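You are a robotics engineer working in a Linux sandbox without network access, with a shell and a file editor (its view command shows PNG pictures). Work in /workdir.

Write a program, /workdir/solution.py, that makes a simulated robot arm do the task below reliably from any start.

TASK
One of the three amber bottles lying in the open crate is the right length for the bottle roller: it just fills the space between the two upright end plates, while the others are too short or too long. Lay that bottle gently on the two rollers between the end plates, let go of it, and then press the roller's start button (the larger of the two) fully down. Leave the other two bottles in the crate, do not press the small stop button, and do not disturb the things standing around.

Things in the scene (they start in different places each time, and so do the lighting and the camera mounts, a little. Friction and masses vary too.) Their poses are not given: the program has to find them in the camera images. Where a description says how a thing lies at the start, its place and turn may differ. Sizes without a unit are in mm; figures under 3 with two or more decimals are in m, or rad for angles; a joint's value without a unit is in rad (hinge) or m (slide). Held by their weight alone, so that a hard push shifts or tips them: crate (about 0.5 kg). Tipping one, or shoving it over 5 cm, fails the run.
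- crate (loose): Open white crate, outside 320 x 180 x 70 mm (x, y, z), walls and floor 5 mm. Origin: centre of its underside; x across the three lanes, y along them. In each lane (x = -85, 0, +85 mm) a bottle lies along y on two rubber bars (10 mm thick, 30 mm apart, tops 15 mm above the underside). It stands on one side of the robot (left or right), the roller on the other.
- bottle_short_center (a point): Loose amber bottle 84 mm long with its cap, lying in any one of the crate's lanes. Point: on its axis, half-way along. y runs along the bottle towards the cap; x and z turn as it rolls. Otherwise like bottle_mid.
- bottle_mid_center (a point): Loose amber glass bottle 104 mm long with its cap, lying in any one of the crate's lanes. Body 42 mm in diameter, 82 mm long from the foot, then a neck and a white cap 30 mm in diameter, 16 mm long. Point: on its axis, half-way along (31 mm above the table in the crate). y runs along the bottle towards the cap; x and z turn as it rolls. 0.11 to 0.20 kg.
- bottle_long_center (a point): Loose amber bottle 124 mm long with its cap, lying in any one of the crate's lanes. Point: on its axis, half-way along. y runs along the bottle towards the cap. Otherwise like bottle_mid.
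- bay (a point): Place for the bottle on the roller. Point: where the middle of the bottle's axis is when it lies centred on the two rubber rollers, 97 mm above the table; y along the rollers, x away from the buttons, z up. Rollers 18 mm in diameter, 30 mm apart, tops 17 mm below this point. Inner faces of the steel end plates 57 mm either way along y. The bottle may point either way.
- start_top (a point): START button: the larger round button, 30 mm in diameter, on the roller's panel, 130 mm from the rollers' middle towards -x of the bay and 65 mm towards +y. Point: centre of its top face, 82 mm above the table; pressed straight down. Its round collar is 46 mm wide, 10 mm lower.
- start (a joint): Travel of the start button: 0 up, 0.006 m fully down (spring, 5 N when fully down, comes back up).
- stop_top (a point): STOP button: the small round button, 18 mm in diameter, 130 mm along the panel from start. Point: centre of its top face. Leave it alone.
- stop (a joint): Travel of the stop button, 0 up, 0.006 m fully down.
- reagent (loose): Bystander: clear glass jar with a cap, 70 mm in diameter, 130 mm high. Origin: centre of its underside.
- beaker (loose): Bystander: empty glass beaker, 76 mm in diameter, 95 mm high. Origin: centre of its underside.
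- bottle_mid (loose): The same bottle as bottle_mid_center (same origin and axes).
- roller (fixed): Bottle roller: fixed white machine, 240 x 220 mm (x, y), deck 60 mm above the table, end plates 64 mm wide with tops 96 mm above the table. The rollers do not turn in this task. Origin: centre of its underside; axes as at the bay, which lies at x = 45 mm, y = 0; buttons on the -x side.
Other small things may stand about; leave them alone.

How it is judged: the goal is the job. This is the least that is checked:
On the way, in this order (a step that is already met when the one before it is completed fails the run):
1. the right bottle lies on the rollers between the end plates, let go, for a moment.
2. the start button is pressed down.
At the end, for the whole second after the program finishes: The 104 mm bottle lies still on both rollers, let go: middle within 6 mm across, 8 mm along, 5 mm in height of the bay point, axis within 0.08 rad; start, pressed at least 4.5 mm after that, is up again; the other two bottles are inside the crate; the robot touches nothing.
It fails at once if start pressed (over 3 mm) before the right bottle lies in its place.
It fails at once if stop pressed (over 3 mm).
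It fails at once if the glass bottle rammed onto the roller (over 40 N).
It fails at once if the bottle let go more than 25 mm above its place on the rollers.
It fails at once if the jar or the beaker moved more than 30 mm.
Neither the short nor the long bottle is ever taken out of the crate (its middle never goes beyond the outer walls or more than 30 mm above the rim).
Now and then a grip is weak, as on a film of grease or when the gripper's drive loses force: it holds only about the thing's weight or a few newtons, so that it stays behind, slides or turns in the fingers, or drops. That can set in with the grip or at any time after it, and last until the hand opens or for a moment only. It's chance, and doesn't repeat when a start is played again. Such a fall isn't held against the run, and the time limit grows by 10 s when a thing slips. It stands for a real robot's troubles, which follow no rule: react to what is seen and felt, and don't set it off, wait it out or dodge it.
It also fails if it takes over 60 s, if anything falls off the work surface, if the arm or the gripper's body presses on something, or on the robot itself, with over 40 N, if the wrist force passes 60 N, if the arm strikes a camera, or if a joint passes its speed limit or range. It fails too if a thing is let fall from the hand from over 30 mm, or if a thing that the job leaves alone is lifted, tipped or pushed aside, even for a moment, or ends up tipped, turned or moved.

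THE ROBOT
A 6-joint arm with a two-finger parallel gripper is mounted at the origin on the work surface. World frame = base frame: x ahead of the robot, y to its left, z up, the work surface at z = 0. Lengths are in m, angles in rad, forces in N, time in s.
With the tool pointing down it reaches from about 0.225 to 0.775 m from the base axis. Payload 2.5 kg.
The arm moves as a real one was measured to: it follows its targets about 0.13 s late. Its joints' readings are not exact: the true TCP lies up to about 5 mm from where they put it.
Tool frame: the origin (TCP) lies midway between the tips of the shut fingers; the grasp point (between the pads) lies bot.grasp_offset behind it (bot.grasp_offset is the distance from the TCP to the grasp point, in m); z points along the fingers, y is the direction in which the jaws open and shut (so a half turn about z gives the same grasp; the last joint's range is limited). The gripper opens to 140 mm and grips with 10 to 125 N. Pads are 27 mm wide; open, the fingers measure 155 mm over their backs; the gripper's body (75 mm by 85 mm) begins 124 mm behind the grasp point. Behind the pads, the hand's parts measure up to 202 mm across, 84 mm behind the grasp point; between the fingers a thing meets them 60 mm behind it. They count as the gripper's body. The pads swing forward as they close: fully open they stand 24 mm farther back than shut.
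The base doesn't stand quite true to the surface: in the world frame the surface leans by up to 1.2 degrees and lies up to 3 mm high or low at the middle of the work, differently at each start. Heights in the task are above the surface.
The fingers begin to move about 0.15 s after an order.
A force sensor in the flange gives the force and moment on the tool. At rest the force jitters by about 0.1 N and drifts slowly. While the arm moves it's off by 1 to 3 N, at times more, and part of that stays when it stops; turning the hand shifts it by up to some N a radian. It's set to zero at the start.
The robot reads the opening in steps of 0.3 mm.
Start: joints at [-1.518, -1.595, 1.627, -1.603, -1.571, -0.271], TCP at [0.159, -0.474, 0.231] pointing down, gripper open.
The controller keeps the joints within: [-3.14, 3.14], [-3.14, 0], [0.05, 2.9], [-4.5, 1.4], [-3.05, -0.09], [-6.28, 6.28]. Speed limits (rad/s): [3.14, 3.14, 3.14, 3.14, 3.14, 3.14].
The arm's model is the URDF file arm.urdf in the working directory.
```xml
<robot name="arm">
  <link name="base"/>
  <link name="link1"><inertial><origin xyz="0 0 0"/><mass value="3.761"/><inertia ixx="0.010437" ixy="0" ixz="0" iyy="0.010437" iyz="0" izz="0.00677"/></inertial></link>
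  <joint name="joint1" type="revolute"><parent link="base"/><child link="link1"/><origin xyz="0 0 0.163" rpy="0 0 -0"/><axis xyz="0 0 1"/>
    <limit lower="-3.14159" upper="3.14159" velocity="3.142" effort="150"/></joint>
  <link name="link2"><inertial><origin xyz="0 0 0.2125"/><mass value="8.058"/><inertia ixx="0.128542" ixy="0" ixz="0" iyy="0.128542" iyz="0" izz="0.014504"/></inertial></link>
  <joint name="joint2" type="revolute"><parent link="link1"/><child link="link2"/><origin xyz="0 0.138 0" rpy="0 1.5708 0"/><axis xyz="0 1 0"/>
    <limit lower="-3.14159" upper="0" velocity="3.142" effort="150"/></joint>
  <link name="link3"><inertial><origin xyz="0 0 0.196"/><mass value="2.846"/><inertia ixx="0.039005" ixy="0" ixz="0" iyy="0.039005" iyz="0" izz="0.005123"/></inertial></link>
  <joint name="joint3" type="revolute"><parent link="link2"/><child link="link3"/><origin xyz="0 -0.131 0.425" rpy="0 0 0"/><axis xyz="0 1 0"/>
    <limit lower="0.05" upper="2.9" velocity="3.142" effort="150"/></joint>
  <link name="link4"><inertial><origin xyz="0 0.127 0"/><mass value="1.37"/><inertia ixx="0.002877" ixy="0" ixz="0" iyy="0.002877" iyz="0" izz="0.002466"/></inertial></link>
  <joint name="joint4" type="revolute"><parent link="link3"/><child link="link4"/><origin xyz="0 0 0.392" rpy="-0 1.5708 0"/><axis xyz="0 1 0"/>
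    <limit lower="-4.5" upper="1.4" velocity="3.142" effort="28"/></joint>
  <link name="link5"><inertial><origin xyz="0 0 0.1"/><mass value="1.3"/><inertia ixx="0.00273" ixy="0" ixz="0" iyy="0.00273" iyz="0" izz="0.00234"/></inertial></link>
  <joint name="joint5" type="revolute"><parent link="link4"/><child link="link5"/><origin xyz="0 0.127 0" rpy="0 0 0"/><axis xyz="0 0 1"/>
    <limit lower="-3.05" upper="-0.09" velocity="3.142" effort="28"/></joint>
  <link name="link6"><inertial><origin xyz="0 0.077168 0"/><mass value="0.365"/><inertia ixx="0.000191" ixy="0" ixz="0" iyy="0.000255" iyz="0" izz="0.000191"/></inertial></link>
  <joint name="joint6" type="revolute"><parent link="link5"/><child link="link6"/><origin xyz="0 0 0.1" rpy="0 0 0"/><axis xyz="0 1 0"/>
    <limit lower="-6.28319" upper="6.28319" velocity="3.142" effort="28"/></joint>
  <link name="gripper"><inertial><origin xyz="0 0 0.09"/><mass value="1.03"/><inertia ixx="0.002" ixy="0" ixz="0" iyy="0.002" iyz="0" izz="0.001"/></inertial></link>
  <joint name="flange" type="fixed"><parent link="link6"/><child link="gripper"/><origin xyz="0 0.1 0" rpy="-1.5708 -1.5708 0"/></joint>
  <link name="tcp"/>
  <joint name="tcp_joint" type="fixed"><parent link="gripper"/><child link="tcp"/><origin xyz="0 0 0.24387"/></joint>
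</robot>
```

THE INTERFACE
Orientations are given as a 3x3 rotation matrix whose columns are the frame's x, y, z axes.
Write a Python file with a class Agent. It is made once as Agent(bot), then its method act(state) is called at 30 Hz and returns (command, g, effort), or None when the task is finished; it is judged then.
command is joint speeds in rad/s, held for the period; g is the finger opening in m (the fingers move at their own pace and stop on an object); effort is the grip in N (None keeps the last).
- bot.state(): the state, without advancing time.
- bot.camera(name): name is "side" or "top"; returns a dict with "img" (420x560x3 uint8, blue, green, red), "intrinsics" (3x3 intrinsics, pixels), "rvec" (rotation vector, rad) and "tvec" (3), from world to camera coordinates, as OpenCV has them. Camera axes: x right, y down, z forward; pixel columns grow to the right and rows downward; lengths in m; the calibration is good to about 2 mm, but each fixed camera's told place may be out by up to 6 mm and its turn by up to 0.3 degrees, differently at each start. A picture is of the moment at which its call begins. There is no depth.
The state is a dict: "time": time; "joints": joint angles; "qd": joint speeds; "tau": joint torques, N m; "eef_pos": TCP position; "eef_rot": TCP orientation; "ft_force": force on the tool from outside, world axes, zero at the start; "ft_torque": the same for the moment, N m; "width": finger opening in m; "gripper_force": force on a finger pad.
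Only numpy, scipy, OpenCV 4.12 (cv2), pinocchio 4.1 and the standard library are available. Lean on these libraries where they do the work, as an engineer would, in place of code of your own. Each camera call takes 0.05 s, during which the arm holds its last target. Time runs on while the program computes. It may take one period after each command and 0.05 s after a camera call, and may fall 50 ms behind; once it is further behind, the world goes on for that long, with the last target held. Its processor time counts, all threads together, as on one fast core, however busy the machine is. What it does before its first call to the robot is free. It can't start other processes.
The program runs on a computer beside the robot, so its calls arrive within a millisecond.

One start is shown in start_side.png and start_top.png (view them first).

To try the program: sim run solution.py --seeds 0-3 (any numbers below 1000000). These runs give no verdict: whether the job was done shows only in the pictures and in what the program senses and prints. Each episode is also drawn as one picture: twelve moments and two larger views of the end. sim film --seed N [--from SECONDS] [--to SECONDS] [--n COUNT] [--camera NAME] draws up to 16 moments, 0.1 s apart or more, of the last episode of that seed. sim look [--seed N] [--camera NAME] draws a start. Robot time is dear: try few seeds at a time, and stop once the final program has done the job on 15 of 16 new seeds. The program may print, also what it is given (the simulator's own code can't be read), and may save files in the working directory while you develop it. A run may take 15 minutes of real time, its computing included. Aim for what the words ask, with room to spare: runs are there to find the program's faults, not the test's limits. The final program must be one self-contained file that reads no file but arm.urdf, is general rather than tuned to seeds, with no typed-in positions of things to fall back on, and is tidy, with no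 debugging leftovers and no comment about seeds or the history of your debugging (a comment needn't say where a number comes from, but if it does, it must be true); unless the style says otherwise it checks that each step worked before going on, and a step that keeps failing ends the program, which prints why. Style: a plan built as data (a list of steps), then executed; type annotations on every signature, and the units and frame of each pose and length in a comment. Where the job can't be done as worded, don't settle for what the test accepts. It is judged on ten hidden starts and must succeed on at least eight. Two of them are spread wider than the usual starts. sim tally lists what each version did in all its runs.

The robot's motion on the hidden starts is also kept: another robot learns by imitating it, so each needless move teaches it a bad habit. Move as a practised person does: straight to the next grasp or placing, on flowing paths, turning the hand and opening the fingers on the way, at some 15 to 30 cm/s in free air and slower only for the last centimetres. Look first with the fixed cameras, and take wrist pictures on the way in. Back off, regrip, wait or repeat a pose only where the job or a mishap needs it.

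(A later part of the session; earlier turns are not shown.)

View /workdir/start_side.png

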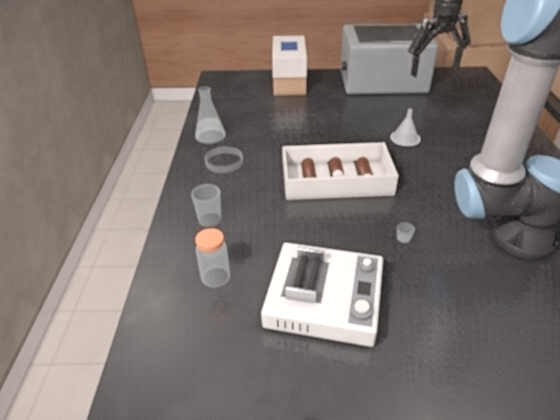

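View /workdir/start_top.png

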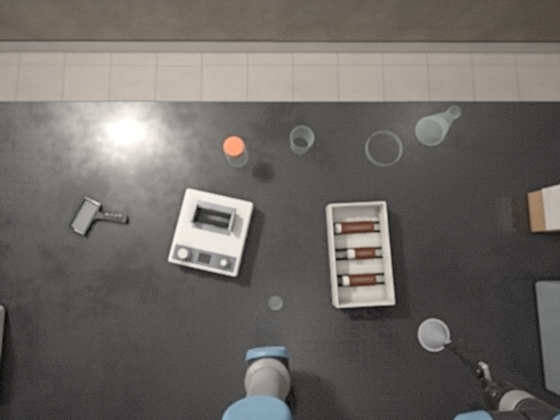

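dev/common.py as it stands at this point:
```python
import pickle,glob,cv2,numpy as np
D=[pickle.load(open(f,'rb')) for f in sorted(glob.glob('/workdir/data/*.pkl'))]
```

```bash
cd /workdir; cat > solution.py <<'E'
"""Lay the bottle of the right length on the bottle roller, then press START.

Both fixed cameras are fitted to edge models of the roller, the crate and the bottles. The job
is the list PLAN at the end of the file; each step is a generator that yields once per period.

Units: m, rad, s, N; pixels where it says px. Frames:
  world    the robot's base.
  surface  the world, leaned and raised so that the work surface is z = 0. All planning is in it.
  roller   origin under its middle, x away from the buttons, y along the rollers, z up.
  crate    origin under its middle, x across the lanes, y along them, z up.
  bottle   origin half-way along its axis, y towards the cap, x level.
  tool     origin at the TCP, z along the fingers, y the way the jaws open.
"""
from __future__ import annotations

import itertools
from collections import Counter
from dataclasses import dataclass
from functools import partial
from typing import Any, Callable, Iterator, Generator, Sequence

import cv2
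import numpy as np
import pinocchio as pin
from scipy.optimize import least_squares

cv2.setNumThreads(1)

Array = np.ndarray
Motion = Iterator[None]
EX, EY, EZ = np.eye(3)
PERIOD = 1 / 30  # s

# Bottles (m, bottle frame).
BOTTLE_LENGTHS = (0.084, 0.104, 0.124)
RIGHT_LENGTH = BOTTLE_LENGTHS[1]
BODY_RADIUS, CAP_RADIUS = 0.021, 0.015
CAP_LENGTH, NECK_LENGTH = 0.016, 0.006
BALANCE_Y = -0.008  # about where the weight acts

# Crate (m, crate frame).
CRATE_HALF = np.array([0.160, 0.090])
CRATE_TOP, CRATE_WALL = 0.070, 0.005
LANES_X, LANE_Z = (-0.085, 0.0, 0.085), 0.031

# Roller (m, roller frame).
ROLLER_HALF = np.array([0.120, 0.110])
HOUSING_BOTTOM, DECK_Z, HOUSING_ROUNDING = 0.006, 0.060, 0.005
PANEL_HALF = np.array([0.024, 0.099])  # the grey field around the buttons
BAY = np.array([0.045, 0.0, 0.097])
ROLL_X, ROLL_Z, ROLL_RADIUS = 0.015, 0.071, 0.009  # ROLL_X: either way from the bay
PLATE_Y, PLATE_TOP, PLATE_HALF_WIDTH = 0.057, 0.096, 0.032
START_TOP, START_RADIUS = np.array([-0.085, 0.065, 0.082]), 0.015
STOP_TOP, STOP_RADIUS = np.array([-0.085, -0.065, 0.082]), 0.009

# Robot.
REACH = (0.225, 0.775)  # m from the base axis
SENSOR = np.array([0.0, 0.0, -0.344])  # m, tool frame: the point the moment refers to
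GRIP_FORCE = 30.0  # N
FREE_SPEED, ACCELERATION = 0.28, 0.9  # m/s, m/s^2
TURN_RADIUS = 0.18  # m of path that one radian of turning counts for
JOINT_SPEED = 2.4  # rad/s, never exceeded
BLOCKED_FORCE = 10.0  # N against the direction of travel

# Heights of the TCP (m, surface frame).
RIM_CLEAR_Z = 0.100  # below this, the hand goes straight up and down at a pick
CRUISE_Z = 0.155  # a held bottle passes over the jar
BAY_CLEAR_Z = 0.125  # the fingertips pass over the seated bottle

MAX_TRIES = 4  # of any one step


class Mishap(Exception):
    """A step did not work."""


class BottleAstray(Mishap):
    """The bottle is neither in the hand nor in its place."""


# ---------------------------------------------------------------- geometry

@dataclass(frozen=True)
class Pose:
    """A frame in its parent frame: rotation matrix, and origin in m."""
    rot: Array
    pos: Array

    def apply(self, points: Array) -> Array:
        return points @ self.rot.T + self.pos

    def inverse(self) -> Pose:
        return Pose(self.rot.T, -self.rot.T @ self.pos)

    def __matmul__(self, other: Pose) -> Pose:
        return Pose(self.rot @ other.rot, self.apply(other.pos))

    def raised(self, height: float) -> Pose:
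        """Moved by height (m) along the parent's z."""
        return Pose(self.rot, self.pos + height * EZ)


def unit(v: Array) -> Array:
    return v / np.maximum(np.linalg.norm(v, axis=-1, keepdims=True), 1e-12)


def turn(rotation_vector: Array) -> Array:
    return pin.exp3(np.asarray(rotation_vector, float))


def shift(pos: Sequence[float]) -> Pose:
    return Pose(np.eye(3), np.asarray(pos, float))


def upright(x: float, y: float, yaw: float) -> Pose:
    """A thing standing on the surface at x, y (m), turned by yaw (rad)."""
    return Pose(turn(yaw * EZ), np.array([x, y, 0.0]))


HALF_TURN = Pose(turn(np.pi * EZ), np.zeros(3))
HAND_DOWN = np.column_stack([-EY, -EX, -EZ])  # tool axes: pointing down, jaws along x


def nearer_half_turn(pose: Pose, present: Pose) -> Pose:
    """pose, or pose turned half round its own z, whichever is turned less from present."""
    return pose if pose.rot[:, 1] @ present.rot[:, 1] >= 0 else pose @ HALF_TURN


Box = tuple[Pose, Array]  # centre (surface frame) and half sizes (m)


def clearance(points: Array, boxes: Sequence[Box]) -> Array:
    """Distance (m, negative inside) of points (surface frame) from the boxes and the surface."""
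    nearest = points[..., 2]
    for centre, half in boxes:
        gap = np.abs(centre.inverse().apply(points)) - half
        outside = np.linalg.norm(np.maximum(gap, 0), axis=-1)
        nearest = np.minimum(nearest, outside + np.minimum(gap.max(axis=-1), 0))
    return nearest


# ---------------------------------------------------------------- pictures and edge models
# An edge model takes the camera's place (m, the thing's frame) and gives an (n, 3, 3) array in
# that frame: for each sample its point (m), its tangent, and the way from bright to dark.

EdgeModel = Callable[[Array], Array]


class View:
    """One picture. pose takes surface coordinates to camera coordinates."""

    def __init__(self, shot: dict[str, Array], pose: Pose | None = None) -> None:
        image = shot["img"].astype(np.float32)
        self.grey = cv2.cvtColor(image, cv2.COLOR_BGR2GRAY)
        self.amber = 4 * (image[..., 2] - image[..., 1])  # scaled to about grey's contrast
        self.intrinsics = np.asarray(shot["intrinsics"])
        self.pose = pose or Pose(turn(np.ravel(shot["rvec"])), np.ravel(shot["tvec"]))

    def pixels(self, points: Array, to_camera: Pose | None = None) -> Array:
        """Where points (m, surface frame unless to_camera is given) appear, in px."""
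        scaled = (to_camera or self.pose).apply(points) @ self.intrinsics.T
        return scaled[..., :2] / scaled[..., 2:]

    def point_at(self, pixel: Array, height: float | Array) -> Array:
        """The point (m, surface frame) seen at pixel that lies at the given height(s)."""
        camera = self.pose.inverse()
        ray = camera.rot @ np.linalg.solve(self.intrinsics, [*pixel, 1.0])
        return camera.pos + np.multiply.outer((height - camera.pos[2]) / ray[2], ray)


def sample(image: Array, pixels: Array) -> Array:
    """The image's values at a 2-D array of pixel positions."""
    return cv2.remap(image, pixels.astype(np.float32), None, cv2.INTER_LINEAR)


def straight_edge(a: Array, b: Array, darker: Array, spacing: float = 0.008) -> Array:
    """Samples spacing (m) apart between a and b (m), keeping off the ends."""
    count = max(2, int(np.linalg.norm(b - a) / spacing))
    points = np.linspace(a, b, count + 2)[1:-1]
    return np.stack(np.broadcast_arrays(points, unit(b - a), darker), axis=1)


def round_edge(centre: Array, axis: Array, radius: float, middle: Array, spread: float,
               darker: Array | None = None) -> Array:
    """An arc (m) reaching spread (rad) either way from the direction middle; darker outside."""
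    first = unit(middle - (middle @ axis) * axis)
    angles = np.linspace(-spread, spread, 9)[:, None]
    outward = np.cos(angles) * first + np.sin(angles) * np.cross(axis, first)
    return np.stack(np.broadcast_arrays(centre + radius * outward, np.cross(axis, outward),
                                        outward if darker is None else darker), axis=1)


def box_outline(half: Array, bottom: float, top: float, rounding: float, eye: Array) -> Array:
    """The silhouette of a bright upright box with rounded edges (sizes in m)."""
    centre = (bottom + top) / 2 * EZ
    core = np.array([*half, (top - bottom) / 2]) - rounding
    edges = []
    for along, signs in itertools.product(range(3), itertools.product((-1, 1), repeat=2)):
        corner = np.roll([0, *signs], along)
        middle = centre + corner * core
        if np.count_nonzero(corner * (eye - middle) > 0) == 1:  # just one of its faces is seen
            span = np.eye(3)[along] * core
            outward = unit(np.cross(span, eye - middle))
            outward *= np.sign(outward @ (middle - centre))
            middle = middle + rounding * outward
            edges.append(straight_edge(middle - span, middle + span, outward))
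    return np.concatenate(edges)


def crate_edges(eye: Array) -> Array:
    return box_outline(CRATE_HALF, 0.0, CRATE_TOP, 0.0, eye)


def roller_edges(eye: Array) -> Array:
    """The housing's outline, the sides of the panel and of the rollers, and START's rim."""
    edges = [box_outline(ROLLER_HALF, HOUSING_BOTTOM, DECK_Z, HOUSING_ROUNDING, eye),
             round_edge(START_TOP, EZ, START_RADIUS, START_TOP - eye, np.pi / 2)]
    span = 0.04 * EY  # m: the stretch that neither buttons nor end plates hide
    for side in (-EX, EX):
        panel = np.array([START_TOP[0], 0.0, DECK_Z]) + PANEL_HALF[0] * side
        roll = np.array([BAY[0], 0.0, ROLL_Z]) + ROLL_X * side
        roll += ROLL_RADIUS * side[0] * unit(np.cross(EY, eye - roll))
        edges += [straight_edge(p - span, p + span, -side) for p in (panel, roll)]
    return np.concatenate(edges)


def glass_edges(length: float, eye: Array) -> Array:
    """The sides and the foot of a bottle of the given length (m), in the amber channel."""
    foot, shoulder = -length / 2 * EY, (length / 2 - CAP_LENGTH - NECK_LENGTH) * EY
    across = unit(np.cross(EY, eye))
    sides = [straight_edge(foot + BODY_RADIUS * s, shoulder + BODY_RADIUS * s, s, 0.007)
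             for s in (across, -across)]
    rim = eye if eye[1] > foot[1] else -eye
    return np.concatenate([*sides, round_edge(foot, EY, BODY_RADIUS, rim, 0.8, -EY)])


def cap_edges(length: float, eye: Array) -> Array:
    """Both ends of the white cap of a bottle of the given length (m), in the grey channel."""
    top = length / 2 * EY
    rim = eye if eye[1] < top[1] else -eye
    return np.concatenate([round_edge(top - CAP_LENGTH * EY, EY, CAP_RADIUS, eye, 0.8, -EY),
                           round_edge(top, EY, CAP_RADIUS, rim, 0.8, EY)])


# ---------------------------------------------------------------- fitting models to pictures

@dataclass(frozen=True)
class Sighting:
    """An edge model to be found in one channel of one view."""
    view: View
    channel: Array
    model: EdgeModel
    bloom: float  # px by which the bright side looks too large


def find_edges(seen: Sighting, to_camera: Pose, reach: float) -> tuple[Array, Array, Array, int]:
    """Search up to reach (px) across each model edge for the steepest fall in brightness.

    Gives the matched model points (m), the edges found (px), their normals in the picture,
    and the number of samples tried.
    """
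    points, tangents, darker = seen.model(to_camera.inverse().pos).transpose(1, 0, 2)
    at = seen.view.pixels(points, to_camera)
    normals = unit(seen.view.pixels(points + 1e-3 * tangents, to_camera) - at)[:, ::-1] * [1, -1]
    towards_dark = seen.view.pixels(points + 1e-3 * darker, to_camera) - at
    normals *= np.sign(np.sum(normals * towards_dark, axis=1))[:, None]

    step, half_gap = 0.25, 3  # px, steps
    offsets = step * np.arange(-reach / step - half_gap - 1, reach / step + half_gap + 2)
    profiles = sample(seen.channel, at[:, None] + offsets[:, None] * normals[:, None])
    fall = profiles[:, :-2 * half_gap] - profiles[:, 2 * half_gap:]
    peak = fall[:, 1:-1].argmax(axis=1) + 1
    before, best, after = (fall[np.arange(len(peak)), peak + k] for k in (-1, 0, 1))
    found = (best > 14) & (best >= np.maximum(before, after))
    vertex = 0.5 * (before - after) / np.minimum(before - 2 * best + after, -1e-6)
    distance = offsets[peak + half_gap] + step * vertex - seen.bloom
    return points[found], (at + distance[:, None] * normals)[found], normals[found], len(points)


def fit(sightings: Sequence[Sighting], place: Callable[[Array], list[Pose]], sigma: Array,
        reaches: Sequence[float]) -> tuple[Array, Array]:
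    """Robustly fit parameters that are zero give or take sigma, once for each reach (px).

    place maps the parameters to each sighting's thing-to-camera pose. Gives the parameters
    and, for each sighting, the share of its samples that lie on an edge in the picture.
    """
    def misses(scaled: Array) -> list[Array]:
        return [np.sum((seen.view.pixels(points, pose) - edges) * normals, axis=1)
                for seen, pose, (points, edges, normals, _)
                in zip(sightings, place(scaled * sigma), matches)]

    def cost(scaled: Array) -> Array:
        miss = np.concatenate(misses(scaled)) / max(0.5, reach / 4)
        return np.concatenate([0.7 * np.sign(miss) * np.sqrt(np.log1p(miss ** 2)), scaled])

    scaled = np.zeros(len(sigma))
    for reach in reaches:
        matches = [find_edges(seen, pose, reach)
                   for seen, pose in zip(sightings, place(scaled * sigma))]
        scaled = least_squares(cost, scaled, method="lm", x_scale=1.0, ftol=1e-3).x
    support = [np.count_nonzero(np.abs(miss) < 1.0) / match[3]
               for miss, match in zip(misses(scaled), matches)]
    return scaled * sigma, np.array(support)


def fit_bottle(views: Sequence[View], guess: Pose, sigma: Sequence[float],
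               length: float = RIGHT_LENGTH) -> tuple[Pose, float]:
    """A bottle's pose (surface frame) near guess, and the share of its edges that are seen.

    sigma is the doubt in the bottle's frame: across, along, up (m), pitch, yaw (rad).
    """
    def moved(change: Array) -> Pose:
        return guess @ Pose(turn([change[3], 0.0, change[4]]), change[:3])

    def place(change: Array) -> list[Pose]:
        bottle = moved(change)
        return [seen.view.pose @ bottle for seen in sightings]

    sightings = [seen for view in views for seen in (
        Sighting(view, view.amber, partial(glass_edges, length), 0.0),
        Sighting(view, view.grey, partial(cap_edges, length), 0.25))]
    change, support = fit(sightings, place, np.array(sigma), (4.0, 2.5, 1.5))
    return moved(change), float(0.65 * support[0::2].mean() + 0.35 * support[1::2].mean())


# ---------------------------------------------------------------- finding the things

Patch = tuple[Sequence[float], Sequence[float], float]  # centre, half sizes (m), brightness

ROLLER_PATTERN: list[Patch] = [
    ((0, 0), ROLLER_HALF, 1.0),
    (BAY[:2], (0.045, 0.060), 0.6),
    (BAY[:2], (ROLL_X + ROLL_RADIUS, PLATE_Y), 0.1),
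    ((START_TOP[0], 0), PANEL_HALF, 0.4),
    (START_TOP[:2], (START_RADIUS, START_RADIUS), 0.9),
    (STOP_TOP[:2], (STOP_RADIUS, STOP_RADIUS), 0.9)]
CRATE_PATTERN: list[Patch] = [
    ((0, 0), CRATE_HALF, 1.0),
    ((0, 0), CRATE_HALF - CRATE_WALL, 0.8),
    *(((x, 0), (BODY_RADIUS, 0.060), 0.25) for x in LANES_X)]


def band_pass(image: Array) -> Array:
    return cv2.GaussianBlur(image, (0, 0), 0.8) - cv2.GaussianBlur(image, (0, 0), 4.0)


def match_pattern(top: View, pattern: Sequence[Patch], yaws: Array) -> Pose:
    """The rough pose (surface frame) of the thing that looks like pattern from above."""
    cell, half = 0.005, 0.2  # m: size of a map cell, half size of the template
    limit = REACH[1] + half
    x, y = np.meshgrid(np.arange(0, limit, cell), np.arange(half - limit, limit - half, cell))
    plan = band_pass(sample(top.grey, top.pixels(np.dstack([x, y, np.full_like(x, DECK_Z)]))))
    ticks = np.arange(-half, half + cell / 2, cell)
    grid = np.dstack(np.meshgrid(ticks, ticks))
    candidates = []
    for yaw in yaws:
        local = grid @ turn(yaw * EZ)[:2, :2]
        template = np.full(grid.shape[:2], 0.2)
        for centre, size, brightness in pattern:
            inside = (np.asarray(size) - np.abs(local - centre)).min(axis=2)
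            template += np.clip(0.5 + inside / cell, 0, 1) * (brightness - template)
        scores = cv2.matchTemplate(plan, band_pass(template.astype(np.float32)),
                                   cv2.TM_CCOEFF_NORMED)
        _, score, _, (column, row) = cv2.minMaxLoc(scores)
        candidates.append((score, x[row, column] + half, y[row, column] + half, yaw))
    return upright(*max(candidates)[1:])


@dataclass(frozen=True)
class Survey:
    surface: Pose  # world frame
    cameras: dict[str, Pose]  # surface to camera coordinates
    roller: Pose  # surface frame
    crate: Pose  # surface frame


def survey(top: View, side: View) -> Survey:
    """Fit the roller, the crate, the surface's lean and both cameras' errors together."""
    rough = [match_pattern(top, ROLLER_PATTERN, np.radians(np.arange(-180, 180, 5))),
             match_pattern(top, CRATE_PATTERN, np.radians(np.arange(-90, 90, 5)))]
    middle = shift((rough[0].pos + rough[1].pos) / 2)

    def decode(p: Array) -> Survey:
        surface = middle @ Pose(turn([p[0], p[1], 0.0]), p[2] * EZ) @ middle.inverse()
        cameras = {"top": Pose(turn(p[3:6]), p[6:9]) @ top.pose @ surface,
                   "side": Pose(turn(p[9:12]), p[12:15]) @ side.pose @ surface}
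        return Survey(surface, cameras, rough[0] @ upright(*p[15:18]), rough[1] @ upright(*p[18:]))

    def place(p: Array) -> list[Pose]:
        found = decode(p)
        return [camera @ thing for camera in found.cameras.values()
                for thing in (found.roller, found.crate)]

    sigma = np.array([0.010, 0.010, 0.002,  # surface: lean (rad), height (m)
                      0.002, 0.002, 0.002, 0.0025, 0.0025, 0.007,  # top: turn (rad), place (m)
                      0.002, 0.002, 0.002, 0.0025, 0.0025, 0.004,  # side: likewise
                      0.02, 0.02, 0.1, 0.02, 0.02, 0.1])  # roller, crate: x, y (m), yaw (rad)
    sightings = [Sighting(view, view.grey, model, bloom) for view in (top, side)
                 for model, bloom in ((roller_edges, 0.15), (crate_edges, 0.5))]
    parameters, support = fit(sightings, place, sigma, (7.0, 5.0, 2.5, 1.5))
    if support.min() < 0.4:
        raise Mishap(f"the roller and the crate are not clearly seen (edges: {support.round(2)})")
    return decode(parameters)


def bottle_in_lane(top: View, lane: Pose) -> tuple[float, Pose]:
    """The rough length (m) and pose (surface frame) of the bottle in a lane."""
    reach = CRATE_HALF[1] - CRATE_WALL
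    x, y = np.meshgrid(np.linspace(-0.012, 0.012, 9), np.arange(-reach, reach, 0.0005))
    pixels = top.pixels(lane.apply(np.dstack([x, y, np.full_like(x, CAP_RADIUS)])))
    amber = sample(top.amber, pixels).mean(axis=1)
    low, high = np.percentile(amber, (10, 75))
    if high - low < 25:
        raise Mishap("a lane of the crate shows no bottle")
    foot_and_neck = y[amber > (low + high) / 2, 0][[0, -1]]
    # Beyond the foot the dark bars show; beyond the neck the cap covers them.
    darkest = sample(top.grey, pixels).min(axis=1)
    beyond = np.interp(foot_and_neck + np.array([-0.5, 0.5]) * CAP_LENGTH, y[:, 0], darkest)
    cap_side = 1.0 if beyond[1] > beyond[0] else -1.0
    pose = lane @ shift((foot_and_neck.mean() + cap_side * CAP_LENGTH / 2) * EY)
    return float(np.ptp(foot_and_neck)) + CAP_LENGTH, pose if cap_side > 0 else pose @ HALF_TURN


def bottles_in_crate(top: View, crate: Pose) -> list[Pose]:
    """The poses (surface frame) of the short, the right and the long bottle."""
    found = [bottle_in_lane(top, crate @ shift([x, 0.0, LANE_Z])) for x in LANES_X]
    lengths = np.array([length for length, _ in found])
    if np.abs(np.sort(lengths) - BOTTLE_LENGTHS).max() > 0.010:
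        raise Mishap(f"the bottles' lengths are not as expected: {lengths.round(3)} m")
    return [fit_bottle([top], found[i][1], (0.002, 0.005, 0.001, 0.002, 0.005), length)[0]
            for i, length in zip(np.argsort(lengths), BOTTLE_LENGTHS)]


def obstacles(found: Survey, others: Sequence[tuple[Pose, float]]) -> list[Box]:
    """Boxes around the crate's floor and walls, the roller's parts and the other bottles."""
    def block(frame: Pose, x: float, y: float, half: Sequence[float], top: float) -> Box:
        return frame @ shift([x, y, top / 2]), np.array([*half, top / 2])

    (half_x, half_y), wall = CRATE_HALF, CRATE_WALL / 2
    boxes = [block(found.crate, 0, 0, CRATE_HALF, CRATE_WALL),
             block(found.roller, 0, 0, ROLLER_HALF, DECK_Z),
             block(found.roller, *BAY[:2], (ROLL_X + ROLL_RADIUS, PLATE_Y), BAY[2] - BODY_RADIUS)]
    for sign, button in ((1, START_TOP), (-1, STOP_TOP)):
        boxes += [block(found.crate, sign * (half_x - wall), 0, (wall, half_y), CRATE_TOP),
                  block(found.crate, 0, sign * (half_y - wall), (half_x, wall), CRATE_TOP),
                  block(found.roller, BAY[0], sign * (PLATE_Y + 0.004),
                        (PLATE_HALF_WIDTH, 0.004), PLATE_TOP),
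                  block(found.roller, *button[:2], (START_RADIUS, START_RADIUS), button[2])]
    return boxes + [(pose, np.array([BODY_RADIUS, length / 2, BODY_RADIUS]))
                    for pose, length in others]


def stray_blob(top: View, others: Sequence[tuple[Pose, float]]) -> Array | None:
    """The pixels of the largest amber patch within reach that is not one of the other bottles."""
    contrast = cv2.morphologyEx(top.amber, cv2.MORPH_TOPHAT, np.ones((31, 31), np.uint8))
    known = np.zeros(contrast.shape, np.uint8)
    for pose, length in others:
        corners = np.array(list(itertools.product((-1, 1), (-1, 1), (0, 0.5))))
        outline = top.pixels(pose.apply(corners * [BODY_RADIUS, length / 2, BODY_RADIUS]))
        cv2.fillConvexPoly(known, cv2.convexHull(outline.round().astype(np.int32)), 1)
    level = np.percentile(contrast[known > 0], 75)
    mask = ((contrast > level / 2) & (known == 0)).astype(np.uint8)
    _, labels, stats, centres = cv2.connectedComponentsWithStats(
        cv2.morphologyEx(mask, cv2.MORPH_OPEN, np.ones((4, 4), np.uint8)))
    for label in 1 + np.argsort(-stats[1:, cv2.CC_STAT_AREA]):
        distance = np.linalg.norm(top.point_at(centres[label], BODY_RADIUS)[:2])
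        amber = np.percentile(contrast[labels == label], 75) < 1.8 * level  # not the jar's lid
        if amber and REACH[0] < distance < REACH[1] and stats[label, cv2.CC_STAT_AREA] > 80:
            return np.argwhere(labels == label)[:, ::-1].astype(float)
    return None


def stray_bottle(top: View, side: View, blob: Array, boxes: Sequence[Box],
                 last_axis: Array) -> tuple[Pose, float]:
    """The best pose (surface frame) for a fallen bottle seen as blob (px), and its support.

    Either way round and at several slopes, the bottle is let down the line of sight until it
    rests on something, and fitted from there. last_axis, its last heading, breaks ties.
    """
    centre = blob.mean(axis=0)
    long_way = np.linalg.svd(blob - centre, full_matrices=False)[2][0]
    heading = unit(top.point_at(centre + long_way, 0.0) - top.point_at(centre, 0.0))
    spine = np.linspace(-0.035, 0.045, 9)[:, None] * EY  # m, bottle frame
    sight_line = top.point_at(centre, np.arange(CRUISE_Z, 0.0, -0.002))
    core = 0.014  # m: thinner than the bottle, so that a wall beside it does not catch it
    ranked = []
    for axis, slope in itertools.product((heading, -heading), (0, -0.25, 0.25, -0.6, 0.6)):
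        rot = np.column_stack([np.cross(axis, EZ), axis, EZ]) @ turn(slope * EX)
        middles = sight_line + CAP_LENGTH / 2 * rot[:, 1]
        touching = clearance(middles[:, None] + spine @ rot.T, boxes).min(axis=1) < core
        guess = Pose(rot, middles[touching.argmax()]).raised(BODY_RADIUS - core)
        pose, support = fit_bottle([top, side], guess, (0.006, 0.006, 0.005, 0.08, 0.1))
        ranked.append((support + 0.04 * (axis @ last_axis) - 0.08 * abs(slope), pose, support))
    return ranked[int(np.argmax([score for score, _, _ in ranked]))][1:]


def choose_grasp(bottle: Pose, boxes: Sequence[Box]) -> tuple[Pose, float]:
    """The TCP's pose (surface frame) and the opening (m) that leave the fingers enough room.

    The hand takes half of the bottle's slope, leaving the other half for laying it down.
    """
    slope = np.arcsin(bottle.rot[2, 1])
    across = unit(np.cross(bottle.rot[:, 1], EZ))
    rot = np.column_stack([across, np.cross(EZ, across), EZ]) @ turn(slope / 2 * EX) @ HAND_DOWN
    # A finger's outline (m): outwards from its pad, and along the tool's z.
    finger = [(0.0, 0.0), (0.008, 0.0), (0.008, -0.02), (0.012, -0.04), (0.035, -0.07)]
    options, scores = [], []
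    for opening, along, depth in itertools.product(
            (0.076, 0.066, 0.058, 0.052), (0.0, -0.012, 0.012, 0.024), (0.015, 0.011, 0.007)):
        hand = Pose(rot, bottle.apply((BALANCE_Y + along) * EY) + depth * rot[:, 2])
        points = np.array([(x, side * (opening / 2 + out), z) for out, z in finger
                           for x in (-0.0135, 0.0, 0.0135) for side in (-1, 1)])
        room = min(clearance(hand.apply(points), boxes).min(), opening / 2 - BODY_RADIUS)
        options.append((hand, opening, room))
        scores.append(min(room, 0.009) + 0.3 * depth + 0.03 * opening - 0.1 * abs(along))
    hand, opening, room = options[int(np.argmax(scores))]
    if room < -0.003:
        raise Mishap("there is no room for the fingers beside the bottle")
    return hand, opening


# ---------------------------------------------------------------- moving

Path = tuple[Array, Array]  # TCP positions (m, surface frame); share of the turn done at each


def line(start: Array, end: Array) -> Path:
    share = np.linspace(0, 1, 30)
    return start + share[:, None] * (end - start), share


def arch(start: Array, end: Array, leave_z: float, cruise_z: float, enter_z: float) -> Path:
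    """Straight up to leave_z, over at cruise_z on rounded corners, straight down from enter_z."""
    def above(point: Array, z: float) -> Array:
        return np.array([*point[:2], max(point[2], z)])

    def corner(a: Array, apex: Array, b: Array) -> Array:
        t = np.linspace(0, 1, 40)[:, None]
        return (1 - t) ** 2 * a + 2 * t * (1 - t) * apex + t ** 2 * b

    first, second = above(start, cruise_z), above(end, cruise_z)
    cut = unit(second - first) * min(0.15, np.linalg.norm(second - first) / 2)
    over = np.concatenate([corner(above(start, leave_z), first, first + cut),
                           line(first + cut, second - cut)[0],
                           corner(second - cut, second, above(end, enter_z))])
    travelled = np.concatenate([[0], np.linalg.norm(np.diff(over, axis=0), axis=1).cumsum()])
    share = (1 - np.cos(np.pi * travelled / max(travelled[-1], 1e-9))) / 2
    up, down = line(start, over[0])[0], line(over[-1], end)[0]
    return np.concatenate([up, over, down]), np.r_[np.zeros(len(up)), share, np.ones(len(down))]


def timed(path: Path, angle: float, start_speed: float, end_speed: float, caution: float) -> Path:
    """The path resampled to one point a period, for a hand that turns by angle (rad) on it.

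    Speeds are in m/s. Near the end, the speed is about the distance left over caution (s).
    """
    points = np.column_stack([path[0], path[1] * angle * TURN_RADIUS, path[1]])
    arc = np.concatenate([[0], np.linalg.norm(np.diff(points[:, :4], axis=0), axis=1).cumsum()])
    even, ds = np.linspace(0, max(arc[-1], 1e-6), max(5, int(arc[-1] / 0.002)), retstep=True)
    points = np.column_stack([np.interp(even, arc, column) for column in points.T])
    bend = np.linalg.norm(np.gradient(np.gradient(points[:, :3], ds, axis=0), ds, axis=0), axis=1)
    speed = np.minimum(FREE_SPEED, np.sqrt(ACCELERATION / np.maximum(bend, 1e-6)))
    speed = np.minimum(speed, max(end_speed, 0.015) + (even[-1] - even) / caution)
    speed[0], speed[-1] = start_speed, end_speed
    gain = 2 * ACCELERATION * even
    speed = np.sqrt(np.minimum(np.minimum.accumulate(speed ** 2 - gain) + gain,
                               np.minimum.accumulate((speed ** 2 + gain)[::-1])[::-1] - gain)
                    .clip(0))
    times = np.concatenate([[0], (2 * ds / (speed[1:] + speed[:-1])).cumsum()])
    ticks = np.linspace(0, times[-1], max(1, round(times[-1] / PERIOD)) + 1)[1:]
    points = np.column_stack([np.interp(ticks, times, column) for column in points.T])
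    return points[:, :3], points[:, 4]


class Arm:
    """Turns a TCP target into joint speeds, and gives what is sensed in the surface frame."""

    def __init__(self) -> None:
        self.model = pin.buildModelFromUrdf("arm.urdf")
        self.data = self.model.createData()
        self.tcp = self.model.getFrameId("tcp")
        self.surface = shift(np.zeros(3))  # world frame
        self.velocity = np.zeros(3)  # m/s, of the target, surface frame
        self.state: dict[str, Any] = {}
        self.joints: Array  # rad, the controller's target
        self.target: Pose  # TCP, surface frame
        self.opening: float  # m, as ordered

    def sense(self, state: dict[str, Any]) -> None:
        first = not self.state
        self.state = state
        if first:
            self.joints = np.array(state["joints"])
            self.target, self.opening = self.pose, self.width

    def set_surface(self, surface: Pose) -> None:
        self.target = surface.inverse() @ self.surface @ self.target
        self.surface = surface

    @property
    def pose(self) -> Pose:
        """The TCP as measured, surface frame."""
        return self.surface.inverse() @ Pose(self.state["eef_rot"], self.state["eef_pos"])

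    @property
    def width(self) -> float:
        """The opening as measured, m."""
        return float(self.state["width"])

    @property
    def wrench(self) -> Array:
        """Force (N) and moment (N m) on the tool as two rows, surface axes."""
        return np.array([self.state["ft_force"], self.state["ft_torque"]]) @ self.surface.rot

    def command(self) -> tuple[Array, float, float]:
        """Joint speeds (rad/s) that bring the arm to the target, opening (m) and grip (N)."""
        goal, joints = self.surface @ self.target, self.joints.copy()
        for _ in range(3):
            jacobian = pin.computeFrameJacobian(self.model, self.data, joints, self.tcp,
                                                pin.LOCAL_WORLD_ALIGNED)
            at = pin.updateFramePlacement(self.model, self.data, self.tcp)
            error = np.r_[goal.pos - at.translation, pin.log3(goal.rot @ at.rotation.T)]
            joints += np.linalg.solve(jacobian.T @ jacobian + 1e-6 * np.eye(6), jacobian.T @ error)
        joints = joints.clip(self.model.lowerPositionLimit + 0.03,
                             self.model.upperPositionLimit - 0.03)
        speeds = (joints - self.joints) / PERIOD
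        speeds /= max(1.0, np.abs(speeds).max() / JOINT_SPEED)
        self.joints = self.joints + speeds * PERIOD
        return speeds, self.opening, GRIP_FORCE

    def aim(self, target: Pose) -> None:
        self.velocity = (target.pos - self.target.pos) / PERIOD
        self.target = target

    def give_way(self, lead: float = 0.0) -> None:
        """Stop pushing: pull the target back to lead (m) below where the hand really is."""
        self.target, self.velocity = self.pose.raised(-lead), np.zeros(3)

    def wait(self, seconds: float) -> Motion:
        for _ in range(round(seconds / PERIOD)):
            yield

    def brake(self) -> Motion:
        while (speed := np.linalg.norm(self.velocity)) > 0:
            slower = unit(self.velocity) * max(0.0, speed - 2 * ACCELERATION * PERIOD)
            self.aim(Pose(self.target.rot, self.target.pos + slower * PERIOD))
            yield

    def follow(self, path: Path, rot: Array, end_speed: float = 0.0,
               caution: float = 0.25) -> Motion:
        """Run along path while turning to rot (surface frame); stop if something is in the way."""
        start_rot = self.target.rot
        rotation = pin.log3(rot @ start_rot.T)
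        for pos, share in zip(*timed(path, float(np.linalg.norm(rotation)),
                                     float(np.linalg.norm(self.velocity)), end_speed, caution)):
            self.aim(Pose(turn(share * rotation) @ start_rot, pos))
            yield
            if self.wrench[0] @ unit(self.velocity) < -BLOCKED_FORCE:
                self.give_way()
                raise Mishap("the hand ran into something")
        self.velocity = unit(self.velocity) * end_speed

    def go(self, goal: Pose, end_speed: float = 0.0, caution: float = 0.25) -> Motion:
        """A straight move to goal (surface frame)."""
        yield from self.follow(line(self.target.pos, goal.pos), goal.rot, end_speed, caution)

    def touch(self, force: float, speeds: Sequence[tuple[float, float]],
              lowest: float) -> Generator[None, None, tuple[Array, Array]]:
        """Go down until pushed back by force (N) or down at lowest (m, surface frame).

        speeds lists (height in m, speed in m/s), from the bottom up. Gives the heights passed
        and the wrenches felt there, less the sensor's offset.
        """
        heights, wrenches = [], []
        while self.target.pos[2] > lowest:
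            speed = np.interp(self.target.pos[2], *zip(*speeds))
            self.aim(self.target.raised(-speed * PERIOD))
            yield
            heights.append(self.pose.pos[2])
            wrenches.append(self.wrench)
            if (wrenches[-1] - np.median(wrenches[:7], axis=0))[0, 2] > force:
                break
        self.give_way(0.0003)
        return np.array(heights), np.array(wrenches) - np.median(wrenches[:7], axis=0)


# ---------------------------------------------------------------- the steps

class Job:
    """What is known about the scene, and the steps that act on it."""

    HOVER = 0.042  # m above its seat: where the carried bottle is looked at
    FEEL = 0.025  # m above its seat: from here down it can meet an end plate

    def __init__(self, bot: Any, arm: Arm) -> None:
        self.bot, self.arm = bot, arm
        self.found: Survey
        self.others: list[tuple[Pose, float]]  # pose (surface frame) and length (m)
        self.boxes: list[Box]
        self.bottle: Pose  # where it last lay, surface frame
        self.held: Pose  # the bottle, tool frame
        self.fallen = False
        self.bay_shift = 0.0  # m along the roller's y, learned by touching an end plate

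    def view(self, name: str) -> View:
        return View(self.bot.camera(name), self.found.cameras[name])

    def bay(self, bottle: Pose) -> Pose:
        """The seated bottle (surface frame), the way round that is nearer to bottle."""
        return nearer_half_turn(self.found.roller @ shift(BAY + self.bay_shift * EY), bottle)

    def seat(self) -> Pose:
        """The TCP (surface frame) that puts the held bottle on the rollers."""
        return self.bay(self.arm.target @ self.held) @ self.held.inverse()

    def holding(self, motion: Motion) -> Generator[None, None, Any]:
        """Run motion while watching that the bottle stays between the fingers."""
        while self.arm.width > BODY_RADIUS:
            try:
                next(motion)
            except StopIteration as end:
                return end.value
            yield
        raise BottleAstray("the bottle slipped out of the fingers")

    def open_to(self, opening: float) -> Motion:
        """Open to opening (m), returning as soon as the fingers are clear of a bottle."""
        self.arm.opening = opening
        for _ in range(round(1.5 / PERIOD)):
            if self.arm.width > min(opening - 0.003, 2 * BODY_RADIUS + 0.006):
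                return
            yield
        raise Mishap("the fingers do not open")

    def look(self) -> Motion:
        shots = {name: self.bot.camera(name) for name in ("top", "side")}
        self.found = survey(View(shots["top"]), View(shots["side"]))
        top = View(shots["top"], self.found.cameras["top"])
        short, self.bottle, long = bottles_in_crate(top, self.found.crate)
        self.others = [(short, BOTTLE_LENGTHS[0]), (long, BOTTLE_LENGTHS[2])]
        self.boxes = obstacles(self.found, self.others)
        self.arm.set_surface(self.found.surface)
        yield

    def reach(self) -> Motion:
        arm = self.arm
        grasp, arm.opening = choose_grasp(self.bottle, self.boxes)
        grasp = nearer_half_turn(grasp, arm.target)
        caution = 0.8 if self.fallen else 0.3
        if np.linalg.norm((grasp.pos - arm.target.pos)[:2]) < 0.008 and not self.fallen:
            yield from arm.go(grasp, caution=caution)
        else:
            enter_z = max(RIM_CLEAR_Z, grasp.pos[2] + 0.045)
            path = arch(arm.target.pos, grasp.pos, BAY_CLEAR_Z, enter_z + 0.06, enter_z)
            yield from arm.follow(path, grasp.rot, caution=caution)

    def grip(self) -> Motion:
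        arm = self.arm
        for _ in range(round(1.5 / PERIOD)):
            arm.opening = max(0.0, arm.opening - 0.09 * PERIOD)  # m/s: the pads land softly
            yield
            if arm.state["gripper_force"] > GRIP_FORCE / 2:
                break
        arm.opening = 0.0
        yield from arm.wait(0.1)
        if abs(arm.width - 2 * BODY_RADIUS) > 0.006:
            raise BottleAstray(f"the fingers closed to {arm.width:.3f} m, not on the bottle")
        if arm.state["gripper_force"] < GRIP_FORCE / 3:
            raise BottleAstray("the grip is too weak to lift the bottle")
        self.held = arm.pose.inverse() @ self.bottle

    def carry(self) -> Motion:
        arm, hover = self.arm, self.seat().raised(self.HOVER)
        leave_z = max(RIM_CLEAR_Z, arm.target.pos[2] + 0.035)
        path = arch(arm.target.pos, hover.pos, leave_z, max(CRUISE_Z, leave_z + 0.02), 0.0)
        yield from self.holding(arm.follow(path, hover.rot, end_speed=0.05))

    def sight_held_bottle(self) -> None:
        """Correct the bottle's pose in the hand from the side camera, if it is clearly seen."""
        hand = self.arm.pose
        side, expected = self.view("side"), hand @ self.held
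        seen, support = fit_bottle([side], expected, (0.003, 0.002, 0.003, 0.01, 0.01))
        if support < 0.75 or np.linalg.norm(seen.pos - expected.pos) > 0.006:
            # In a weak grip the bottle sinks, and turns about the jaws' axis.
            for sunk, slope in itertools.product((0.0, 0.012), (0, -0.25, 0.25, -0.5, 0.5)):
                guess = (expected @ Pose(turn(slope * EX), np.zeros(3))).raised(-sunk)
                other, score = fit_bottle([side], guess, (0.003, 0.001, 0.008, 0.15, 0.01))
                if score > support + 0.05:
                    seen, support = other, score
        if support > 0.5:
            self.held = hand.inverse() @ seen

    def lay_down(self) -> Motion:
        arm = self.arm
        self.sight_held_bottle()
        seat = self.seat()
        z = seat.pos[2]
        yield from self.holding(arm.go(seat.raised(self.FEEL), end_speed=0.025))
        heights, wrenches = yield from self.holding(
            arm.touch(4.0, [(z + 0.003, 0.009), (z + 0.011, 0.025)], z - 0.010))
        if heights[-1] > z + 0.009:
            # An end plate is in the way; the moment about the bottle's middle tells which.
            force, moment = wrenches[-1]
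            moment = moment - np.cross(arm.pose.rot @ (self.held.pos - SENSOR), force)
            self.bay_shift -= 0.005 * np.sign(moment @ self.found.roller.rot[:, 0])
            raise Mishap("the bottle came down on an end plate")

    def release(self) -> Motion:
        yield from self.open_to(0.066)
        self.bottle = self.bay(self.arm.pose @ self.held)

    def above_start(self, height: float) -> Pose:
        """The TCP (surface frame) pointing down, height (m) above START."""
        pose = self.found.roller @ Pose(HAND_DOWN, START_TOP + height * EZ)
        return nearer_half_turn(pose, self.arm.target)

    def go_to_start(self) -> Motion:
        arm, goal = self.arm, self.above_start(0.016)
        path = arch(arm.target.pos, goal.pos, BAY_CLEAR_Z, BAY_CLEAR_Z + 0.025, 0.0)
        for _ in arm.follow(path, goal.rot, end_speed=0.035):
            if arm.target.pos[2] > BAY_CLEAR_Z + 0.01:
                arm.opening = 0.0
            yield

    def check_seated(self) -> Motion:
        bay = nearer_half_turn(self.found.roller @ shift(BAY), self.bottle)
        seen, support = fit_bottle([self.view("side")], bay, (0.005, 0.004, 0.002, 0.08, 0.08))
        error = bay.inverse() @ seen
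        askew = np.arccos(min(1.0, error.rot[1, 1]))
        if support < 0.55 or askew > 0.08 or np.any(np.abs(error.pos) > [0.005, 0.008, 0.005]):
            raise BottleAstray("the bottle does not lie on the rollers")
        yield from ()

    def press_start(self) -> Motion:
        z = START_TOP[2]
        heights, wrenches = yield from self.arm.touch(
            7.5, [(z - 0.002, 0.008), (z + 0.002, 0.016), (z + 0.012, 0.035)], z - 0.018)
        push, above_end = wrenches[:, 0, 2], heights - heights[-1]
        spring = push[(above_end > 0.001) & (above_end < 0.003)]
        if push[-1] < 7.5 or spring.size == 0 or spring.mean() < 1.2:
            raise Mishap("START's spring and its end stop were not both felt")
        yield from self.arm.wait(0.2)

    def withdraw(self) -> Motion:
        yield from self.arm.go(self.above_start(0.05), caution=0.05)
        yield from self.arm.wait(0.1)

    def back_off(self) -> Motion:
        yield from self.arm.go(self.arm.target.raised(0.02), caution=0.05)

    def find_again(self) -> Motion:
        """Find the bottle: where it last lay if it stayed behind, else anywhere within reach."""
        arm = self.arm
        yield from self.open_to(0.066)
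        if np.linalg.norm((arm.target.pos - self.bottle.pos)[:2]) < 0.03:
            yield from arm.wait(0.3)
            seen, support = fit_bottle([self.view("side")], self.bottle,
                                       (0.003, 0.003, 0.001, 0.01, 0.02))
            if support > 0.6 and np.linalg.norm(seen.pos - self.bottle.pos) < 0.004:
                self.bottle = seen
                return
        self.fallen, self.bay_shift = True, 0.0
        here = arm.target.pos
        lookout = 0.30 * unit(here * [1, 1, 0]) + 0.19 * EZ  # m: out of the top camera's way
        level = self.above_start(0.0).rot
        yield from arm.follow(arch(here, lookout, BAY_CLEAR_Z, lookout[2], 0.0), level, caution=0.05)
        blob = None
        for _ in range(15):
            yield from arm.wait(0.2)
            top, before = self.view("top"), blob
            blob = stray_blob(top, self.others)
            if blob is None or before is None:
                continue
            if np.linalg.norm(blob.mean(axis=0) - before.mean(axis=0)) < 0.3:  # px: at rest
                seen, support = stray_bottle(top, self.view("side"), blob, self.boxes,
                                             self.bottle.rot[:, 1])
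                if support > 0.35:
                    self.bottle = seen
                    return
        raise Mishap("the bottle is not seen lying still within reach")


# ---------------------------------------------------------------- the plan

@dataclass(frozen=True)
class Step:
    name: str
    action: Callable[[Job], Motion]
    repair: tuple[Step, ...] = ()  # done before the step is tried again


BACK_OFF = Step("back off", Job.back_off)
FIND_AGAIN = Step("find the bottle again", Job.find_again)

HANDLING = [
    Step("reach for the bottle", Job.reach, (BACK_OFF, FIND_AGAIN)),
    Step("grip it", Job.grip),
    Step("carry it to the roller", Job.carry, (BACK_OFF,)),
    Step("lay it on the rollers", Job.lay_down, (BACK_OFF,)),
    Step("let go", Job.release),
    Step("go to START", Job.go_to_start, (BACK_OFF,)),
    Step("check that the bottle is seated", Job.check_seated),
    Step("press START", Job.press_start, (BACK_OFF,)),
    Step("withdraw", Job.withdraw),
]
PLAN = [Step("look", Job.look), *HANDLING]
RECOVERY = [FIND_AGAIN, *HANDLING]  # replaces the rest of the plan when the bottle goes astray


def execute(job: Job, plan: Sequence[Step]) -> Motion:
    queue, failures = list(plan), Counter()
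    while queue:
        step = queue.pop(0)
        try:
            yield from step.action(job)
        except Mishap as mishap:
            print(f"{job.arm.state['time']:.1f} s, {step.name}: {mishap}")
            yield from job.arm.brake()
            failures[step.name] += 1
            if failures[step.name] >= MAX_TRIES:
                print(f"Giving up: '{step.name}' failed {MAX_TRIES} times.")
                return
            astray = isinstance(mishap, BottleAstray)
            queue = list(RECOVERY) if astray else [*step.repair, step, *queue]
    print("Done: the bottle lies on the rollers and START has been pressed.")


class Agent:
    def __init__(self, bot: Any) -> None:
        self.arm = Arm()
        self.job = Job(bot, self.arm)
        self.steps = execute(self.job, PLAN)

    def act(self, state: dict[str, Any]) -> tuple[Array, float, float] | None:
        self.arm.sense(state)
        for _ in self.steps:
            return self.arm.command()
        return None
E
cd dev; cat > off.py <<'E'
import sys; sys.path.insert(0,'..')
from solution import *
import solution as S, time
from common import D
np.set_printoptions(linewidth=200,suppress=True,precision=2)
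of=S.fit
def f(*a):
    r=of(*a); log.append(r); return r
S.fit=f
for i,d in enumerate(D):
    log=[];t=time.time()
    s=survey(View(d['top']),View(d['side'])); t1=time.time()-t
    top=View(d['top'],s.cameras['top']); side=View(d['side'],s.cameras['side'])
    b=bottles_in_crate(top,s.crate); l=s.crate.inverse()@b[1]
    b2,sup=fit_bottle([side],b[1],(0.003,0.003,0.001,0.01,0.02))
    print(i,round(t1,2),log[0][0][:3]*1e3,log[0][1],[round(bottle_in_lane(top,s.crate@shift([x,0,.031]))[0]*1e3) for x in LANES_X],[round((s.crate.inverse()@k).rot[1,1]) for k in b],l.pos*1e3,log[2][0][:3]*1e3,log[2][1],'side',(b[1].inverse()@b2).pos*1e3,round(sup,2))
E
python3 off.py
```

```text
0 0.35 [15.19  1.04  0.92] [1.   0.98 0.87 0.99] [121, 82, 100] [1, 1, 1] [85.27 -4.9  30.94] [ 0.27  2.6  -0.06] [0.55 0.83] side [ 0.28  1.06 -0.22] 0.65
1 0.33 [ 0.9  16.56  0.49] [0.95 1.   0.99 0.85] [82, 101, 121] [1, 1, 1] [ 0.78 -3.17 30.9 ] [ 0.78  0.58 -0.1 ] [0.58 1.  ] side [ 1.1   2.01 -0.46] 0.62
2 0.33 [  0.29 -21.3    0.98] [0.98 1.   0.98 1.  ] [81, 120, 101] [1, 1, 1] [83.93  4.29 30.83] [-1.07  0.54 -0.17] [0.74 1.  ] side [ 2.07  0.26 -0.12] 0.41
3 0.33 [17.95 -0.64  0.44] [0.92 1.   1.   1.  ] [103, 122, 81] [1, 1, 1] [-85.13   2.61  30.88] [-0.13 -0.64 -0.12] [0.74 1.  ] side [-0.88  0.8  -0.19] 0.38
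4 0.32 [14.53 -9.72 -0.08] [1.   0.73 0.92 1.  ] [101, 81, 120] [1, 1, 1] [-87.18   1.32  30.93] [-2.18  3.07 -0.07] [0.45 0.78] side [-0.99 -0.35 -0.06] 0.56
5 0.32 [ 0.74 11.34  0.15] [0.99 0.95 0.9  0.95] [121, 82, 102] [1, 1, 1] [84.88 -8.48 30.87] [-0.12  1.77 -0.13] [0.71 1.  ] side [-0.54  4.29 -0.54] 0.75
6 0.32 [ 17.28 -13.96   0.88] [0.99 1.   0.99 0.99] [82, 121, 101] [1, 1, 1] [84.28  3.43 30.83] [-0.72  0.43 -0.17] [0.84 1.  ] side [ 0.53  1.51 -0.34] 0.55
7 0.32 [-2.12 12.89  1.29] [1.   1.   0.91 0.92] [102, 82, 121] [1, 1, 1] [-85.11  -6.07  30.88] [-0.11  2.93 -0.12] [0.74 1.  ] side [-0.12  2.88 -0.46] 0.64
8 0.32 [ 5.12 12.56  2.18] [1.   0.69 0.93 0.99] [101, 82, 121] [1, 1, 1] [-85.73 -10.92  30.93] [-0.73  1.58 -0.07] [0.68 0.94] side [ 2.26  2.77 -0.5 ] 0.53
9 0.32 [-4.18 15.39 -1.19] [1.   1.   0.81 0.84] [103, 82, 122] [1, 1, 1] [-83.13  -0.46  30.87] [ 1.87 -0.71 -0.13] [0.48 1.  ] side [-2.49  1.25 -0.17] 0.53
10 0.31 [ 9.67 14.06  0.63] [1.  1.  0.7 1. ] [120, 81, 100] [1, 1, 1] [85.52 -8.52 30.9 ] [ 0.52  0.48 -0.1 ] [0.58 1.  ] side [-2.6   2.16 -0.33] 0.65
11 0.33 [-14.16 -11.42  -0.05] [1.   0.69 0.96 0.87] [102, 81, 121] [1, 1, 1] [-85.    -9.82  30.86] [ 0.    0.93 -0.14] [0.58 1.  ] side [ 1.38  0.11 -0.13] 0.57
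12 0.33 [-4.93 -5.45 -0.09] [1.   1.   0.78 1.  ] [120, 100, 81] [1, 1, 1] [ 1.59 -8.41 30.91] [ 1.59  2.09 -0.09] [0.65 1.  ] side [-1.93  2.74 -0.42] 0.79
13 0.33 [ 3.37 12.68  1.7 ] [0.83 1.   1.   1.  ] [83, 102, 122] [1, 1, 1] [-0.2   5.73 30.88] [-0.2  -0.77 -0.12] [0.68 1.  ] side [-2.18  1.07 -0.24] 0.38
14 0.31 [-10.9  -11.52   0.29] [0.99 1.   1.   1.  ] [120, 100, 80] [1, 1, 1] [ 0.1  -1.84 30.87] [ 0.1   0.41 -0.13] [0.74 1.  ] side [ 0.76  1.27 -0.34] 0.59
15 0.31 [19.68 -4.29 -0.82] [1.   0.99 0.93 0.94] [102, 83, 122] [1, 1, 1] [-85.39   3.89  30.92] [-0.39  2.14 -0.08] [0.52 1.  ] side [-0.88  2.58 -0.37] 0.53
16 0.32 [-12.22  -1.43   0.98] [1.   1.   0.71 0.84] [82, 120, 101] [1, 1, 1] [85.36 -1.21 30.88] [ 0.36  1.29 -0.12] [0.68 1.  ] side [-1.01  0.91 -0.26] 0.62
17 0.32 [16.25 -3.37  2.  ] [1.   0.68 0.87 1.  ] [82, 101, 121] [1, 1, 1] [-0.41  5.87 30.92] [-0.41  2.87 -0.08] [0.52 1.  ] side [-2.27  1.97 -0.3 ] 0.51
18 0.3 [  9.51 -15.73   0.31] [1.   0.99 1.   1.  ] [101, 83, 121] [1, 1, 1] [-85.1   -2.94  30.84] [-0.1  -0.19 -0.16] [0.84 0.78] side [ 0.66  1.92 -0.42] 0.62
19 0.32 [ -0.86 -15.55  -0.4 ] [1.   1.   0.89 0.88] [121, 100, 80] [1, 1, 1] [ 0.57  4.76 30.9 ] [ 0.57  1.76 -0.1 ] [0.65 1.  ] side [ 0.55  1.32 -0.3 ] 0.66
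20 0.32 [-17.42  -7.77   0.71] [0.98 0.98 0.93 1.  ] [81, 100, 120] [1, 1, 1] [ 0.13 -8.52 30.89] [ 0.13 -0.27 -0.11] [0.52 1.  ] side [-0.91  0.78 -0.24] 0.62
21 0.32 [-5.34 12.32  0.69] [0.99 0.71 0.92 1.  ] [120, 102, 82] [1, 1, 1] [ 2.13  5.92 30.95] [ 2.13  2.17 -0.05] [0.45 1.  ] side [-1.07  2.3  -0.38] 0.51
22 0.32 [-5.56 -5.19  0.8 ] [0.98 0.72 0.92 0.95] [120, 81, 101] [1, 1, 1] [85.42  0.14 30.93] [ 0.42  1.39 -0.07] [0.39 1.  ] side [ 0.88  2.81 -0.46] 0.61
23 0.31 [-5.55  5.27  0.28] [0.99 1.   0.99 0.82] [119, 100, 81] [1, 1, 1] [-0.26 -6.09 30.88] [-0.26 -0.34 -0.12] [0.58 0.83] side [-0.12  1.47 -0.32] 0.41
```

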